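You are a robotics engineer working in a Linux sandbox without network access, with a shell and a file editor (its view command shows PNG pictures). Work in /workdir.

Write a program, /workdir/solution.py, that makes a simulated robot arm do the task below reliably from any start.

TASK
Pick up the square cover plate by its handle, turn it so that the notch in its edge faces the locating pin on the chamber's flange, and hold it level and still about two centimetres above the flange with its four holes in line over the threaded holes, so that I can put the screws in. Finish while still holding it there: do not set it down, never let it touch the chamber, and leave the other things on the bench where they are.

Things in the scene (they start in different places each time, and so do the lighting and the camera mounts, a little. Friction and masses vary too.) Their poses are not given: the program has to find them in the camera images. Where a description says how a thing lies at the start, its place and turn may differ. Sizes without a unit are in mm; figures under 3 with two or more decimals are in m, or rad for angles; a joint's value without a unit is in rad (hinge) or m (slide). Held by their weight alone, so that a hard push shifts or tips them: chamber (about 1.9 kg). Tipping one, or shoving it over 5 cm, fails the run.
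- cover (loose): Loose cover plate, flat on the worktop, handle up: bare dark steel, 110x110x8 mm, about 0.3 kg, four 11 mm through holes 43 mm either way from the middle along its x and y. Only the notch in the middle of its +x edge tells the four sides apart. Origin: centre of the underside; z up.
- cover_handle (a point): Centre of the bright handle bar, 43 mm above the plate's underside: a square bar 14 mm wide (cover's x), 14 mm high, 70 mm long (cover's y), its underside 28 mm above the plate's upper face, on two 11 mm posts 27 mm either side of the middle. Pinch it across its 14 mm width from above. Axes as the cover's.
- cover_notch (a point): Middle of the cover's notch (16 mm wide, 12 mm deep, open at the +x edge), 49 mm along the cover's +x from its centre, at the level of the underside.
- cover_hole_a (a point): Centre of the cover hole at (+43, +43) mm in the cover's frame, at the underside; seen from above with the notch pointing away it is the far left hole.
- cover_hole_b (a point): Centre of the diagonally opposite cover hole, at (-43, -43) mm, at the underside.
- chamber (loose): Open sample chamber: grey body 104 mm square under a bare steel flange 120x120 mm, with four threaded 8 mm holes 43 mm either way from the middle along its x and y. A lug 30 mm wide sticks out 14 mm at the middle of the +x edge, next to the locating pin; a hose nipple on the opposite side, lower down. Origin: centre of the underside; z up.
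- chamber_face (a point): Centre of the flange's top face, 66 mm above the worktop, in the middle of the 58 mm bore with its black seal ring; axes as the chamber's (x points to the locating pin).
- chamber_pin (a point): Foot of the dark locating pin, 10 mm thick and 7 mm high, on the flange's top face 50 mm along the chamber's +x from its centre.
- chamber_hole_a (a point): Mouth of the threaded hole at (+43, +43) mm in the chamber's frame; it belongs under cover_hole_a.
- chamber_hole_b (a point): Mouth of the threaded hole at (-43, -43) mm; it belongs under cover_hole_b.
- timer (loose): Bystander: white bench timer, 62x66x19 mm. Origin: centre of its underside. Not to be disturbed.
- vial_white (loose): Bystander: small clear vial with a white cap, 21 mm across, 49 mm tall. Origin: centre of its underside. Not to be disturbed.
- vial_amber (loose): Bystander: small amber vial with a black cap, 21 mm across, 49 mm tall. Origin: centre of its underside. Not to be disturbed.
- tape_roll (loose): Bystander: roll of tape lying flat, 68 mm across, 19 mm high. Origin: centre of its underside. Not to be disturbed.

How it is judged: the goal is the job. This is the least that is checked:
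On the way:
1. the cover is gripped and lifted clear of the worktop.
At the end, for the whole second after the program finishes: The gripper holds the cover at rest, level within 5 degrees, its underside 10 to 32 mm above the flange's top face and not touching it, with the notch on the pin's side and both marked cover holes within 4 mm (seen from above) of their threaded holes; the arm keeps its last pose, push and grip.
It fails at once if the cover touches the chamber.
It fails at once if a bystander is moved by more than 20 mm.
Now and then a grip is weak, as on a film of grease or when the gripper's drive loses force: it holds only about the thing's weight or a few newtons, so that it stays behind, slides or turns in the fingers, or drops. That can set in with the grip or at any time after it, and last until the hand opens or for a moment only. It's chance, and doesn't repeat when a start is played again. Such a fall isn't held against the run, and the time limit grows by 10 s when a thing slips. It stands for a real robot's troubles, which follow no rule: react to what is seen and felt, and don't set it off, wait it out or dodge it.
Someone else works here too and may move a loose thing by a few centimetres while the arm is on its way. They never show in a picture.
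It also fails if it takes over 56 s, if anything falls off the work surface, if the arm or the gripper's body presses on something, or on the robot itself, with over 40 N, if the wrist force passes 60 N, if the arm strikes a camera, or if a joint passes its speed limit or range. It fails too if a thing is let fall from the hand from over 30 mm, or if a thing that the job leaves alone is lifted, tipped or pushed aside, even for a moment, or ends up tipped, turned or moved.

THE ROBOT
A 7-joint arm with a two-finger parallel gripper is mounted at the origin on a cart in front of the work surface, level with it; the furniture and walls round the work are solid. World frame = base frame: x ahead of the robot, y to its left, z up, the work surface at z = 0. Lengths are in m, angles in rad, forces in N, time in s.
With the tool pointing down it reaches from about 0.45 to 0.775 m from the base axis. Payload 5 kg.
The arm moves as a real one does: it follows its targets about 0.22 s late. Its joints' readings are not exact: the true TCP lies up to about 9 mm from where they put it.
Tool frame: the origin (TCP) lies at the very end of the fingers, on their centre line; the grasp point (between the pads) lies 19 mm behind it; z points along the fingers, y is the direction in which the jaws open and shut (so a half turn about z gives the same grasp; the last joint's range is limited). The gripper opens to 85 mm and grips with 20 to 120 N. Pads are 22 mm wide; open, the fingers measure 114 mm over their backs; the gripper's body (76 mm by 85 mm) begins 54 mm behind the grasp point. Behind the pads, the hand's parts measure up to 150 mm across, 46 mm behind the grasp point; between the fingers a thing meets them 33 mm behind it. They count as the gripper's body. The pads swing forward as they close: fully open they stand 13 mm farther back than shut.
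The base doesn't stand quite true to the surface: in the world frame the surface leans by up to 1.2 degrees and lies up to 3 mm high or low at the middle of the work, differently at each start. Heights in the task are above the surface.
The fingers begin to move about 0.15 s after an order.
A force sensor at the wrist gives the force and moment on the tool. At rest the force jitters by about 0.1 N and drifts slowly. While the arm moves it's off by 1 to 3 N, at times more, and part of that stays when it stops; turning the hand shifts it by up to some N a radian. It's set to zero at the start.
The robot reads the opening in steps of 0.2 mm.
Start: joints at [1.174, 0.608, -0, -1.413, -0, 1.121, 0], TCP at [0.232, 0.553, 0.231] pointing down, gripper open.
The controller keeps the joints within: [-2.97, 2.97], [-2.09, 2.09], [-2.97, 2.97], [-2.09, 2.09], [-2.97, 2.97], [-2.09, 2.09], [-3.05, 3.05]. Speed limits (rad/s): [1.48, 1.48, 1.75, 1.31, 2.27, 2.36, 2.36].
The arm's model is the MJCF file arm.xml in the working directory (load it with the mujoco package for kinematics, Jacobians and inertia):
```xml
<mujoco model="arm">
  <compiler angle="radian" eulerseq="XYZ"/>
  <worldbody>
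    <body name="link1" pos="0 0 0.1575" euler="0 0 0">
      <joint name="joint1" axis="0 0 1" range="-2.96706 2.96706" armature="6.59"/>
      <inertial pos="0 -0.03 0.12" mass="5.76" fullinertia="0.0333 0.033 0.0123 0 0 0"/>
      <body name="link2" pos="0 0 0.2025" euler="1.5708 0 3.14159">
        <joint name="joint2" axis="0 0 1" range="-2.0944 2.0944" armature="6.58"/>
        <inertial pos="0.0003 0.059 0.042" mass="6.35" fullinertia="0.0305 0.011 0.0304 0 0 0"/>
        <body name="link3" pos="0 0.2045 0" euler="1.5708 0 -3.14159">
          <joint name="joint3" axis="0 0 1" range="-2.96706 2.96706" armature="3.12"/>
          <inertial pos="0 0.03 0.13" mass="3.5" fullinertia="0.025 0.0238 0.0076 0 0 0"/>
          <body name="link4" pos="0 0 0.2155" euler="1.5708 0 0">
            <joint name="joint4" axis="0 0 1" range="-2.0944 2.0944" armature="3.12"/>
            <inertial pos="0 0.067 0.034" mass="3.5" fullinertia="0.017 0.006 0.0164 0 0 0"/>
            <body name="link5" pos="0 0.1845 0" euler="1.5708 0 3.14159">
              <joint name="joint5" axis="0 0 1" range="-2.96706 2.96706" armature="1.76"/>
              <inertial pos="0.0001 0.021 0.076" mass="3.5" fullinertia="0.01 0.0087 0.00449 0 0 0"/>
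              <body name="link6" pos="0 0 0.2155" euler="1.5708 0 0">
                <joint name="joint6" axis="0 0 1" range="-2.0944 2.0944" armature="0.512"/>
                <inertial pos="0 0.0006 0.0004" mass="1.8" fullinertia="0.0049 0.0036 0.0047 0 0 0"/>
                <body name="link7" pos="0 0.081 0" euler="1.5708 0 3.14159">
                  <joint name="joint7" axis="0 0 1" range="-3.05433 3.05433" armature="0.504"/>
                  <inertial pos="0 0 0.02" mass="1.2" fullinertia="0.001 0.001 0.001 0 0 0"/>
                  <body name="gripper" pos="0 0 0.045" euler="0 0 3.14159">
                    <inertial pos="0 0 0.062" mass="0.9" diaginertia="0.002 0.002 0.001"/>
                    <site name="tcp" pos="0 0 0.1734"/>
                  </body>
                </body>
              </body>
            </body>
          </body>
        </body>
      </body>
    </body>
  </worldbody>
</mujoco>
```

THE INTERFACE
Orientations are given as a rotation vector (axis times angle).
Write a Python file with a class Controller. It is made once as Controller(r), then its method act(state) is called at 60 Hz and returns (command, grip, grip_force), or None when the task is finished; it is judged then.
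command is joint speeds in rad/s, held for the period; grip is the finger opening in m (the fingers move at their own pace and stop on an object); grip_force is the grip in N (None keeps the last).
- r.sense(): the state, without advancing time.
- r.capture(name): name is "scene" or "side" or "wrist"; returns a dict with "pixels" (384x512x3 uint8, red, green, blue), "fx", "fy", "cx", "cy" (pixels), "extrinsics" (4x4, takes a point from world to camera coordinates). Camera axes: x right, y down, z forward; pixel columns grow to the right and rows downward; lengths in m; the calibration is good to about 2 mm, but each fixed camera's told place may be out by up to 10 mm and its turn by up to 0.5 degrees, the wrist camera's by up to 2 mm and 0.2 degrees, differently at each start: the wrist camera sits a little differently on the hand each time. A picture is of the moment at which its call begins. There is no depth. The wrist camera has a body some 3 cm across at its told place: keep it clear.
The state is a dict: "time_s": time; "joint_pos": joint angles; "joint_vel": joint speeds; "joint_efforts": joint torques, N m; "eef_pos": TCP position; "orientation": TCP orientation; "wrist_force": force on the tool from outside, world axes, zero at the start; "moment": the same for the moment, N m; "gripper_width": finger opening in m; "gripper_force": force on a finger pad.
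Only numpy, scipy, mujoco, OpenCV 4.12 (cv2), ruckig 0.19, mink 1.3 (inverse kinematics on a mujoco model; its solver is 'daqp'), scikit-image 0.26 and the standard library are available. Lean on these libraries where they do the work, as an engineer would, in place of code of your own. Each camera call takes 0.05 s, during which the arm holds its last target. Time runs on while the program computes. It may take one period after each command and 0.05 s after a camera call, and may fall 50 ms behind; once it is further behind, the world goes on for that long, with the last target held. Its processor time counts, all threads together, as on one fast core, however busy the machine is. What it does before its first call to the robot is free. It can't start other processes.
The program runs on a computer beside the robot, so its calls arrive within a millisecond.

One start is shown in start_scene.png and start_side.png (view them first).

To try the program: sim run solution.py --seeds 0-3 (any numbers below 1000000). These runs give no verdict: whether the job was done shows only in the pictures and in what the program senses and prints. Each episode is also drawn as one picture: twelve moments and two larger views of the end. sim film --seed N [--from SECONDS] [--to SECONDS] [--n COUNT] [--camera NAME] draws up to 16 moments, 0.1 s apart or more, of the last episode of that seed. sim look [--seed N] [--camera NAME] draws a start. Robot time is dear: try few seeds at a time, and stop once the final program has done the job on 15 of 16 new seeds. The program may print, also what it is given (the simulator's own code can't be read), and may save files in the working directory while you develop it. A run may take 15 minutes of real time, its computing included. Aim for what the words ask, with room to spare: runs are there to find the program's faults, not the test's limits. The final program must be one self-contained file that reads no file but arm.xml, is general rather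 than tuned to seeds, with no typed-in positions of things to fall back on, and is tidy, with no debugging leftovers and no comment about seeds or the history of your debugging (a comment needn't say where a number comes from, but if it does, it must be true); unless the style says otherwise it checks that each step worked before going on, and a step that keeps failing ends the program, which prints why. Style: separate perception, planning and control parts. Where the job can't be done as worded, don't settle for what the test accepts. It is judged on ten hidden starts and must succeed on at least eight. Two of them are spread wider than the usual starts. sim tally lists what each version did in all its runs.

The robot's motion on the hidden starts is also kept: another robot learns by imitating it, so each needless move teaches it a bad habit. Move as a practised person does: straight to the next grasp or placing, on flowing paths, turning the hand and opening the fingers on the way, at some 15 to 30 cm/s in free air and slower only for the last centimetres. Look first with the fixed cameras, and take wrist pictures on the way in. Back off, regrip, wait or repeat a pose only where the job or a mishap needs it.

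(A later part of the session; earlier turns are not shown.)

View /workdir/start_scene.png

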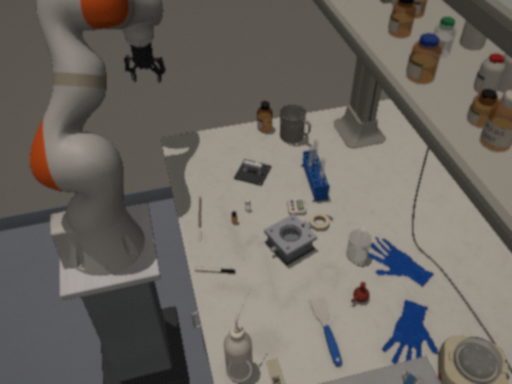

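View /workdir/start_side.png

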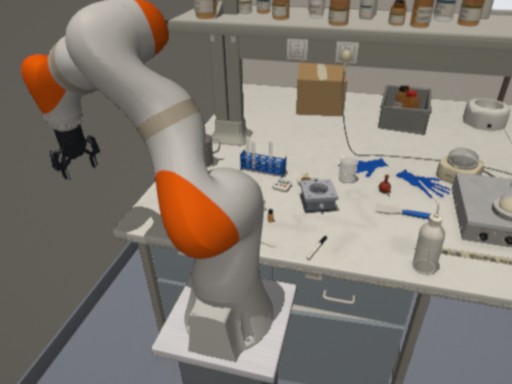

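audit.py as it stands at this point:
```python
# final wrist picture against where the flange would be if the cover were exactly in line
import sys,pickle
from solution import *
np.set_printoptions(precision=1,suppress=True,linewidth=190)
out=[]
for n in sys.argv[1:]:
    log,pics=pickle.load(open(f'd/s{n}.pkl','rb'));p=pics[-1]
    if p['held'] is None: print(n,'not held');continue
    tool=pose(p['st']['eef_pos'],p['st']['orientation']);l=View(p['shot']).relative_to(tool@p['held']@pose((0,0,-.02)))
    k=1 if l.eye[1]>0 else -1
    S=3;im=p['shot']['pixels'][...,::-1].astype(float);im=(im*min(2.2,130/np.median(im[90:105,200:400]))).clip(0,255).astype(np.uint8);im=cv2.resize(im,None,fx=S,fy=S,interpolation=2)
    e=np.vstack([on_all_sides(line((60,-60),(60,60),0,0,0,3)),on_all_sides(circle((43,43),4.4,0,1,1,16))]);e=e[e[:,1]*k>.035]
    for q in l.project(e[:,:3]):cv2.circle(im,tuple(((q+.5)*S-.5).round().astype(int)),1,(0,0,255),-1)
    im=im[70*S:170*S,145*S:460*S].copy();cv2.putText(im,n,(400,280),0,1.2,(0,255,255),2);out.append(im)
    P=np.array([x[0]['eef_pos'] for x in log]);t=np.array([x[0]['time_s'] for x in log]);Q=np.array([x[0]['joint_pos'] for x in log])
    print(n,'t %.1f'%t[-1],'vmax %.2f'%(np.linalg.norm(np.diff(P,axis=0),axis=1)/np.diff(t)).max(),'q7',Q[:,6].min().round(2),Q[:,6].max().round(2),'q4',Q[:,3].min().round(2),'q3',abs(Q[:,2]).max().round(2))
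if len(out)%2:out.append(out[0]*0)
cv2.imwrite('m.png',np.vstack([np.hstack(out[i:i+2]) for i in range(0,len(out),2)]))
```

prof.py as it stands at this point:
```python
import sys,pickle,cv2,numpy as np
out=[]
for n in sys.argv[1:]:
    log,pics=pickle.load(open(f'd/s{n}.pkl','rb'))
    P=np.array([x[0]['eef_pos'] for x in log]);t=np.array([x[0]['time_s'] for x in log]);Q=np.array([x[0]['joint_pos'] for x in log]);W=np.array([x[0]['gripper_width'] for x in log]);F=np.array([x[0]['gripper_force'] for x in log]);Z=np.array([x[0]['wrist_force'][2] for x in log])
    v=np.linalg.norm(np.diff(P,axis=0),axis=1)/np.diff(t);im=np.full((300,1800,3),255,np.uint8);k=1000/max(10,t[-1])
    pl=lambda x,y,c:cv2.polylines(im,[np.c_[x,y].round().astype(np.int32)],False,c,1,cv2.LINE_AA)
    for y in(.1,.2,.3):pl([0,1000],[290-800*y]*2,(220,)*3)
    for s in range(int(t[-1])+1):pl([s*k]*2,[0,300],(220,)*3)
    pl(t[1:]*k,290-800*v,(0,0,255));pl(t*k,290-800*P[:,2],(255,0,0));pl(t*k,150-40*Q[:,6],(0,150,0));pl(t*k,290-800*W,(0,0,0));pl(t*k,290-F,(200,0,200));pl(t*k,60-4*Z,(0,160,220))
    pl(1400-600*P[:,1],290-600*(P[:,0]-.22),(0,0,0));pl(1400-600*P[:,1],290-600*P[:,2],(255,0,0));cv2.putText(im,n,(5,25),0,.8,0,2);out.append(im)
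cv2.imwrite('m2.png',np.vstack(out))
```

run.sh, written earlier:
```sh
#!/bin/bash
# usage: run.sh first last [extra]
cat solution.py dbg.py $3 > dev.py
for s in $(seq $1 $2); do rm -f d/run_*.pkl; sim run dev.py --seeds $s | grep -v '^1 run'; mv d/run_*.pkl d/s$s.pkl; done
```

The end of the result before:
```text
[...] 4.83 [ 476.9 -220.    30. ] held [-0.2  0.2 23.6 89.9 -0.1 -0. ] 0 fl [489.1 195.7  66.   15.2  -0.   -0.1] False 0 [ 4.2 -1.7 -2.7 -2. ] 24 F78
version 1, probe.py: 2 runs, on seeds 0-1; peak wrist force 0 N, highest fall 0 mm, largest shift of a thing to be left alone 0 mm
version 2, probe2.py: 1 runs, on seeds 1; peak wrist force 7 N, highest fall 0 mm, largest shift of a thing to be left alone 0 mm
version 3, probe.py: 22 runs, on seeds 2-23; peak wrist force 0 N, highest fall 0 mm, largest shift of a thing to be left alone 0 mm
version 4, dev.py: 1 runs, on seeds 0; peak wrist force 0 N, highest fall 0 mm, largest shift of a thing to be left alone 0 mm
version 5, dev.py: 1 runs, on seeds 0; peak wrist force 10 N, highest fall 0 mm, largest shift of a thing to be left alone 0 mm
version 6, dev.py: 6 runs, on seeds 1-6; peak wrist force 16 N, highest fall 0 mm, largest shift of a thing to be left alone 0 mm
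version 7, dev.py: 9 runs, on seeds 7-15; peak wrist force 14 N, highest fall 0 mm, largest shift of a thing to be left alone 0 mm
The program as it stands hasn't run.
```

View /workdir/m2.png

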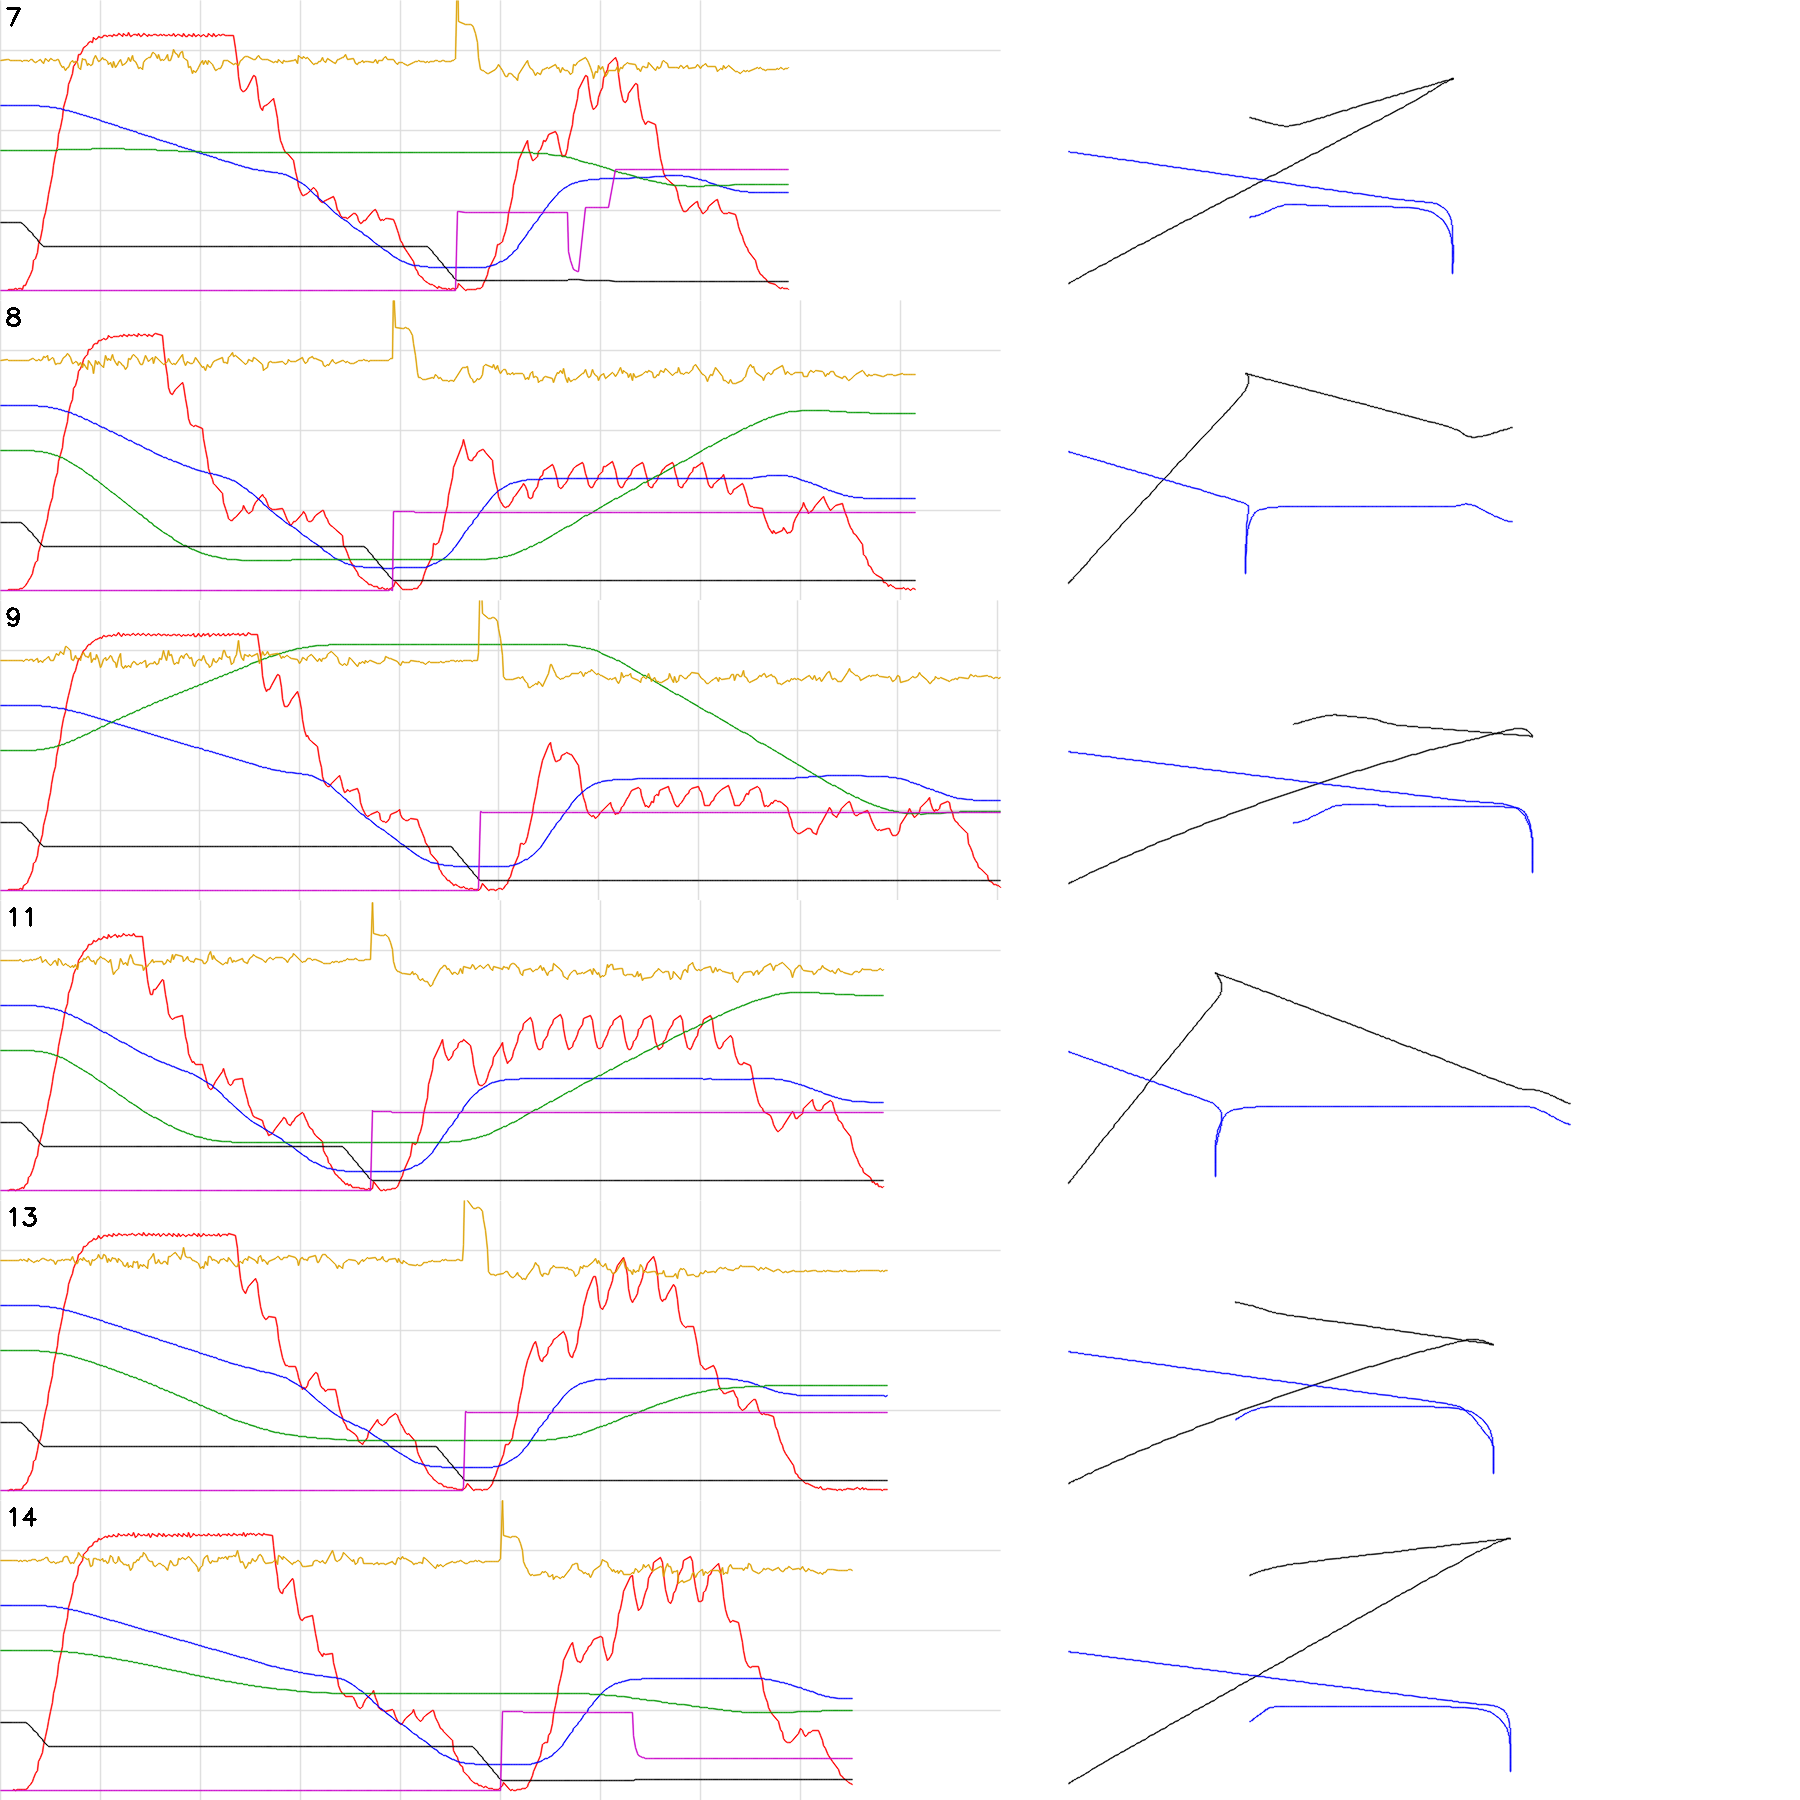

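```bash
cd /workdir; python show.py 14 6 9 | cut -c1-170;python show.py 13 7 9 | cut -c1-170; cp m.png m2.png; ./run.sh 19 23 | grep -v 'drawn\|printed'; python audit.py 19 20 21 22 23
```

View /workdir/m2.png

View /workdir/m.png

```text
6.23 [ 633.5 -124.2  136.7] held [ 0.3  0.3 24.4 89.8 -0.2 -0.1] 0 fl [570.3 271.6  66.   20.7  -0.1  -0.1] False 0 [ 3.4 -0.8 -2.3 -2.2] 25 F78
6.53 [624.7 -48.3 139.8] held [ 0.2 -0.1 24.5 90.  -0.3 -0.1] 0 fl [570.3 271.6  66.   20.7  -0.1  -0.1] False 0 [ 3.4 -0.8 -2.3 -2.2] 26 F32
6.83 [615.5  30.9 140.2] held [ 0.2 -0.1 24.5 89.9 -0.2 -0.1] 0 fl [570.3 271.6  66.   20.7  -0.1  -0.1] False 0 [ 3.4 -0.8 -2.3 -2.2] 21 F32
7.12 [606.8 105.6 140.4] held [ 0.3 -0.1 24.5 89.9 -0.3 -0. ] 0 fl [570.3 271.6  66.   20.7  -0.1  -0.1] False 0 [ 3.4 -0.8 -2.3 -2.2] 12 F32
7.32 [600.7 154.9 140.4] held [ 0.3 -0.  24.4 89.8 -0.3  0. ] 0 fl [579.  251.   69.3  20.8  -0.6   0.9] True 0 [  7.8  -0.8 -11.9  -3.3] 30 F32
7.52 [595.5 190.9 140.4] held [ 0.3 -0.1 24.5 89.9 -0.4  0. ] 0 fl [579.3 250.8  69.4  20.7  -0.6   0.6] True 0 [ 17.5  -1.2 -21.   -3.3] 33 F32
7.72 [590.3 216.  138.1] held [ 0.3 -0.1 24.4 89.9 -0.4  0.1] 0 fl [579.3 251.   69.6  20.7  -0.6   0.3] True 0 [ 17.5  -7.7 -24.   -3.3] 26 F32
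7.92 [587.  228.3 131.6] held [ 0.2 -0.1 24.4 90.  -0.3  0.1] 0 fl [579.2 251.3  69.7  20.6  -0.6   0.3] True 0 [ 17.5  -7.7 -24.   -3.3] 31 F32
8.12 [583.2 239.5 123.4] held [ 0.2 -0.1 24.3 89.9 -0.3  0.1] 0 fl [579.1 251.6  69.8  20.6  -0.6   0.3] True 0 [ 17.5  -7.7 -24.   -3.3] 28 F32
8.32 [579.9 248.3 116.4] held [ 0.2 -0.1 24.3 89.9 -0.2  0.1] 0 fl [579.1 251.6  69.8  20.6  -0.6   0.3] False 1 [ 17.5  -7.7 -24.   -3.3] 41 F32
8.52 [578.9 251.  114.4] held [ 0.3 -0.1 24.3 89.9 -0.2  0.1] 0 fl [579.1 251.6  69.8  20.6  -0.6   0.3] True 0 [ 17.5  -7.7 -24.   -3.3] 29 F32
7.07 [512.8 191.7 140.3] held [ 0.1  0.4 24.5 90.  -0.3 -0.3] 0 fl [534.6 274.5  73.7 -13.6   0.6   0. ] True 0 [ 5.2 -1.6 -2.4 -8.8] 33 F78
7.27 [518.7 218.8 139.7] held [ 0.1  0.4 24.5 90.  -0.3 -0.3] 0 fl [534.3 274.5  73.7 -13.7   0.4  -0.3] True 0 [12.6 -4.  -8.9 -8.8] 31 F78
7.47 [525.6 239.8 135.8] held [ 0.2  0.4 24.5 90.  -0.4 -0.3] 0 fl [534.2 274.7  73.8 -13.6   0.3  -0.4] True 0 [ 12.6 -10.8 -11.5  -8.8] 28 F78
7.67 [530.5 258.4 127.8] held [ 0.1  0.4 24.4 89.9 -0.4 -0.4] 0 fl [534.1 275.2  73.7 -13.8   0.4  -0.4] True 0 [ 12.6 -10.8 -11.5  -8.8] 29 F78
7.87 [533.2 270.3 120.7] held [ 0.1  0.4 24.5 90.  -0.4 -0.4] 0 fl [534.1 275.2  73.7 -13.8   0.4  -0.4] True 0 [ 12.6 -10.8 -11.5  -8.8] 44 F78
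8.07 [534.  273.6 118.6] held [ 0.1  0.4 24.5 89.9 -0.4 -0.5] 0 fl [534.1 275.2  73.7 -13.8   0.4  -0.4] True 0 [ 12.6 -10.8 -11.5  -8.8] 52 F78
8.27 [534.1 274.2 118.2] held [ 0.1  0.3 24.5 89.9 -0.4 -0.5] 0 fl [534.1 275.2  73.7 -13.8   0.4  -0.4] True 0 [ 12.6 -10.8 -11.5  -8.8] 49 F78
8.47 [534.1 274.3 118.2] held [ 0.1  0.4 24.5 89.9 -0.4 -0.6] 0 fl [534.1 275.2  73.7 -13.8   0.4  -0.4] True 0 [ 12.6 -10.8 -11.5  -8.8] 52 F78
8.67 [534.2 274.7 118.1] held [ 0.1  0.3 24.5 89.9 -0.3 -0.6] 0 fl [534.1 275.2  73.7 -13.8   0.4  -0.4] True 0 [ 12.6 -10.8 -11.5  -8.8] 52 F78
8.87 [534.2 274.8 118.1] held [ 0.1  0.3 24.6 89.9 -0.4 -0.7] 0 fl [534.1 275.2  73.7 -13.8   0.4  -0.4] True 0 [ 12.6 -10.8 -11.5  -8.8] 36 F78
seed 19: ran (13.78 s)
  peaks (forces smoothed over 0.04 s; joint_speed as a share of its limit): {'wrist_N': 10.58, 'joint_speed': 0.51}
    5.5 s: the cover has slid too far in the fingers; putting it back to grip it again.
    5.9 s: the cover has dropped; looking for it.
    END t=12.4 err [ 0.03 -0.21 20.4 ] yaw 0.04 tilt [-0.72  0.14] held [ 0.2  -1.6  22.92] cpu [ 50.89  67.67 128.49 129.57] 0.0
seed 20: ran (10.08 s)
  peaks (forces smoothed over 0.04 s; joint_speed as a share of its limit): {'wrist_N': 9.62, 'joint_speed': 0.56}; upsets: ['cover was moved 26 mm at 2.7 s']
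    END t=8.7 err [-0.14 -0.64 20.1 ] yaw -0.04 tilt [-1.05  0.68] held [ 0.07 -0.7  24.26] cpu [ 51.96  52.32  56.48 180.82] 0.0
seed 21: ran (10.45 s)
  peaks (forces smoothed over 0.04 s; joint_speed as a share of its limit): {'wrist_N': 8.17, 'joint_speed': 0.82}
    END t=9.1 err [-0.1   0.84 19.82] yaw -0.00 tilt [1.   0.63] held [ 0.09 -0.34 24.55] cpu [ 51.18  51.27  52.84 217.08] 0.0
seed 22: ran (13.87 s)
  peaks (forces smoothed over 0.04 s; joint_speed as a share of its limit): {'wrist_N': 7.65, 'joint_speed': 0.49}
    5.6 s: the cover has slid too far in the fingers; putting it back to grip it again.
    6.0 s: the cover has dropped; looking for it.
    END t=12.5 err [ 0.06 -0.37 19.91] yaw 0.00 tilt [-0.13  0.27] held [ 0.07 -0.37 24.4 ] cpu [ 39.82  62.34 112.83 172.39] 0.0
seed 23: ran (10.8 s)
  peaks (forces smoothed over 0.04 s; joint_speed as a share of its limit): {'wrist_N': 8.21, 'joint_speed': 0.85}; upsets: ['cover was moved 27 mm at 1.3 s']
    END t=9.4 err [-0.04  0.66 20.  ] yaw 0.07 tilt [-0.51  0.74] held [ 0.23 -0.25 24.3 ] cpu [ 28.92  30.05  30.16 141.85] 0.0
19 t 12.4 vmax 0.32 q7 -2.06 0.0 q4 -2.05 q3 0.0
20 t 8.7 vmax 0.32 q7 -1.4 0.14 q4 -2.01 q3 0.0
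21 t 9.1 vmax 0.32 q7 -2.64 1.61 q4 -1.48 q3 0.09
22 t 12.5 vmax 0.32 q7 -2.69 0.0 q4 -1.92 q3 0.14
23 t 9.4 vmax 0.31 q7 -2.74 1.65 q4 -1.86 q3 0.2
```

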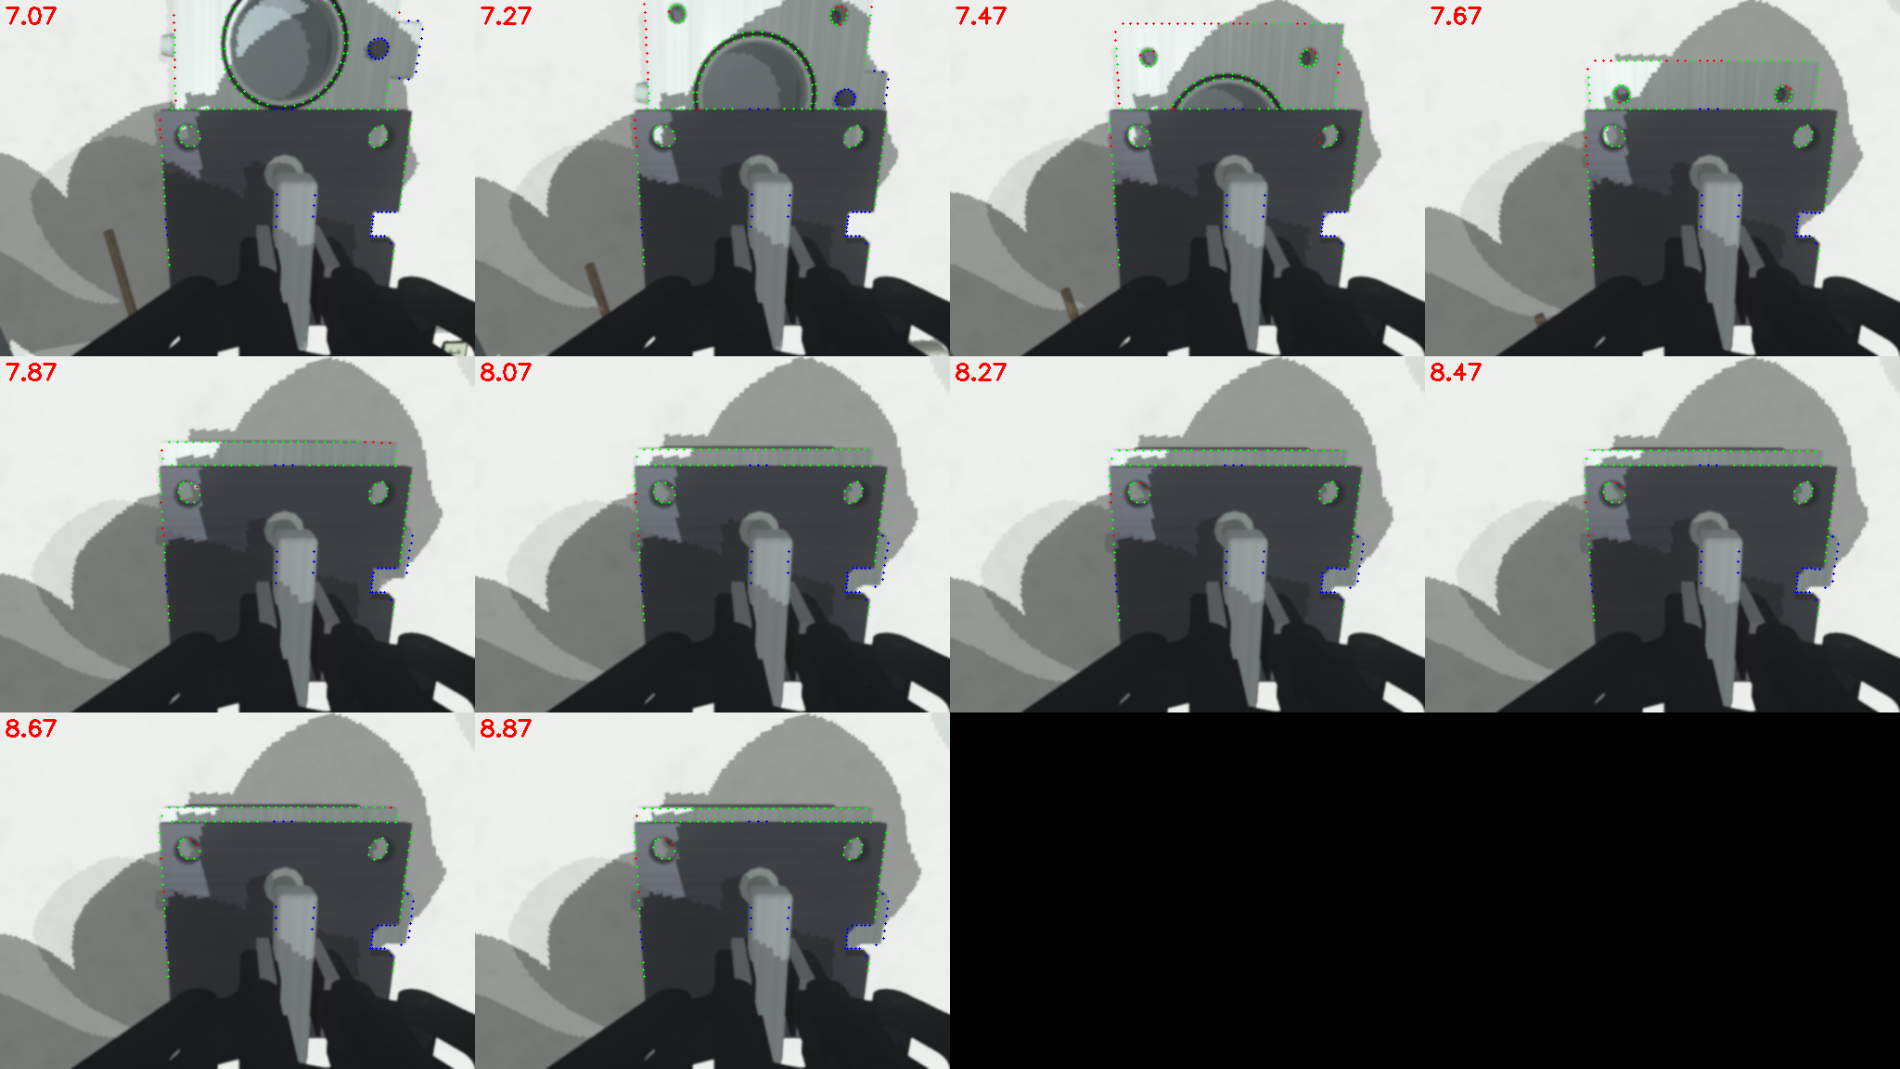

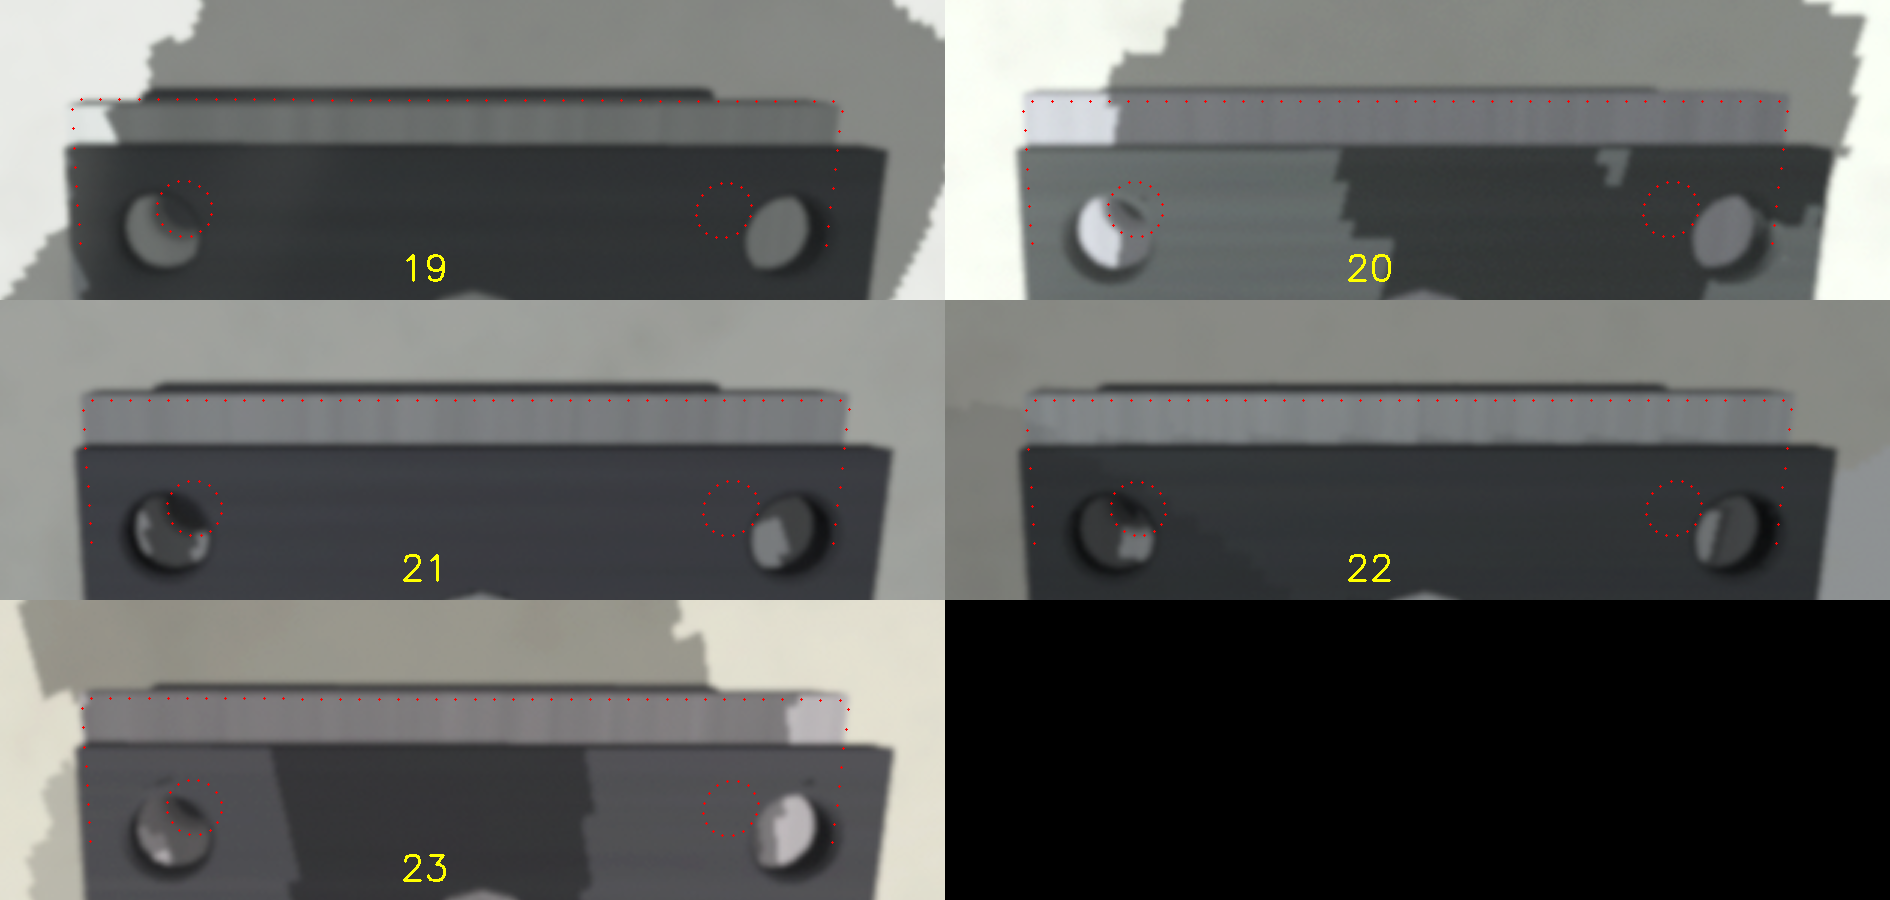

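```bash
cd /workdir; python show.py 22 4.6 9.5 | cut -c1-170;python show.py 19 4.6 9.5 | cut -c1-170;python prof.py 19 22 20 23; sim tally | tail -2
```

View /workdir/m2.png

View /workdir/m.png

```text
5.02 [ 627.5 -216.9   28. ] held [ 0.2 -0.3 24.1 89.9 -0.1 -0. ] 0 fl [440.5 307.8  66.1   7.9   0.    0.1] False 0 [ 4.1 -1.3 -2.8 -2.2] 24 F79
5.32 [ 627.2 -216.9   29.2] held [ 0.2 -0.3 25.1 89.8  0.   0.2] 0 fl [440.5 307.8  66.1   7.9   0.    0.1] False 0 [ 4.1 -1.3 -2.8 -2.2] 15 F13
5.62 [ 627.3 -216.8   55. ] held [ 0.4 -0.3 51.1 89.9 -0.2  0.4] 0 fl [440.5 307.8  66.1   7.9   0.    0.1] False 0 [ 4.1 -1.3 -2.8 -2.2] 62 F9
6.57 [ 622.  -203.1  122.7] cover [ 626.9 -217.9    3.7   50.4   -0.4    0.9] True 0 [ 26.7 -11.6   9.7 -10.2] 113
6.77 [ 622.  -203.2  122.7] cover [ 626.9 -218.     3.7   50.4   -0.3    0.9] True 0 [ 56.3 -25.2  22.4 -22.9] 26
6.97 [ 622.4 -204.1  119.8] cover [ 626.9 -218.     3.7   50.4   -0.3    0.9] True 0 [ 56.3 -25.2  22.4 -22.9] 12
7.17 [ 623.8 -208.4  107.3] cover [ 626.9 -218.     3.8   50.4   -0.3    1. ] True 0 [ 56.3 -25.2  22.4 -22.9] 16
7.37 [ 625.6 -213.9   89.7] cover [ 626.9 -217.9    3.8   50.4   -0.3    0.9] True 0 [ 56.3 -25.2  22.4 -22.9] 20
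7.57 [ 626.6 -216.9   71.3] cover [ 626.8 -217.7    3.8   50.4   -0.2    0.9] True 0 [ 56.3 -25.2  22.4 -22.9] 20
7.77 [ 626.8 -217.5   52.2] cover [ 626.9 -217.7    3.9   50.4   -0.2    0.9] True 0 [ 56.3 -25.2  22.4 -22.9] 22
7.97 [ 626.7 -217.6   35.9] cover [ 626.9 -217.5    3.9   50.4   -0.2    0.8] True 0 [ 56.3 -25.2  22.4 -22.9] 14
8.52 [ 626.9 -217.4   28.2] held [ 0.1 -0.4 24.3 90.  -0.1 -0. ] 0 fl [440.5 307.8  66.1   7.9   0.    0.1] False 0 [ 4.1 -1.3 -2.8 -2.2] 22 F79
8.82 [ 626.6 -217.3   29.4] held [ 0.2 -0.3 24.3 89.9 -0.2 -0. ] 0 fl [440.5 307.8  66.1   7.9   0.    0.1] False 0 [ 4.1 -1.3 -2.8 -2.2] 20 F78
9.12 [ 626.6 -217.2   55.1] held [ 0.1 -0.3 24.3 89.9 -0.2 -0. ] 0 fl [440.5 307.8  66.1   7.9   0.    0.1] False 0 [ 4.1 -1.3 -2.8 -2.2] 17 F78
9.42 [ 623.2 -208.   107.2] held [ 0.1 -0.3 24.3 89.9 -0.2 -0.1] 0 fl [440.5 307.8  66.1   7.9   0.    0.1] False 0 [ 4.1 -1.3 -2.8 -2.2] 11 F78
4.93 [ 515.8 -256.8   24.2] held [ 0.3 -1.  23.4 90.2  0.2 -0.1] 0 fl [393.5 281.3  66.1 -24.6   0.   -0. ] False 0 [ 3.2 -1.4 -2.3 -1.4] 16 F79
5.23 [ 515.5 -256.7   25.4] held [ 0.3 -1.3 23.7 90.2  0.7 -0.1] 0 fl [393.5 281.3  66.1 -24.6   0.   -0. ] False 0 [ 3.2 -1.4 -2.3 -1.4] 22 F20
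5.53 [ 515.5 -256.7   51.2] held [-0.6 -0.9 48.5 90.1  1.5 -0.6] 0 fl [393.5 281.3  66.1 -24.6   0.   -0. ] False 0 [ 3.2 -1.4 -2.3 -1.4] 68 F14
6.48 [ 511.9 -242.5  119.8] cover [ 514.8 -256.4    0.9   -1.2   -1.4    0.1] True 0 [ 19.  -14.1   5.3 -12.6] 128
6.68 [ 511.9 -242.5  119.9] cover [ 514.8 -256.5    0.9   -1.2   -1.4    0.1] True 0 [ 38.8 -26.9  11.9 -24.4] 26
6.88 [ 512.1 -243.5  116.9] cover [ 514.9 -256.6    0.7   -1.2   -1.3    0. ] True 0 [ 38.8 -26.9  11.9 -24.4] 24
7.08 [ 512.9 -247.6  104.3] cover [ 514.9 -256.8    0.3   -1.3   -1.3    0. ] True 0 [ 38.8 -26.9  11.9 -24.4] 23
7.28 [ 513.8 -253.    86.5] cover [ 515.  -256.6   -0.    -1.2   -1.3   -0. ] True 0 [ 38.8 -26.9  11.9 -24.4] 14
7.48 [ 514.4 -256.    67.9] cover [ 515.  -256.3   -0.1   -1.2   -1.3   -0.1] True 0 [ 38.8 -26.9  11.9 -24.4] 20
7.68 [ 514.6 -256.5   48.5] cover [ 515.  -256.    -0.1   -1.2   -1.2   -0.1] True 0 [ 38.8 -26.9  11.9 -24.4] 12
7.88 [ 514.5 -256.5   32.1] cover [ 515.  -255.9    0.3   -1.2   -1.2   -0.2] True 0 [ 38.8 -26.9  11.9 -24.4] 18
8.43 [ 514.7 -256.2   24.2] held [ 0.2 -1.7 23.  90.1 -0.1 -0. ] 0 fl [393.5 281.3  66.1 -24.6   0.   -0. ] False 0 [ 3.2 -1.4 -2.3 -1.4] 22 F79
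8.73 [ 514.3 -256.    25.3] held [ 0.2 -1.7 23.  90.1  0.  -0. ] 0 fl [393.5 281.3  66.1 -24.6   0.   -0. ] False 0 [ 3.2 -1.4 -2.3 -1.4] 11 F78
9.03 [ 514.4 -255.9   51.1] held [ 0.2 -1.7 23.  90.1 -0.  -0. ] 0 fl [393.5 281.3  66.1 -24.6   0.   -0. ] False 0 [ 3.2 -1.4 -2.3 -1.4] 20 F78
9.33 [ 512.2 -246.3  103.8] held [ 0.2 -1.6 23.1 90.1 -0.1  0. ] 0 fl [393.5 281.3  66.1 -24.6   0.   -0. ] False 0 [ 3.2 -1.4 -2.3 -1.4] 21 F78
version 7, dev.py: 14 runs, on seeds 7-15,19-23; peak wrist force 14 N, highest fall 0 mm, largest shift of a thing to be left alone 0 mm
The program as it stands hasn't run.
```

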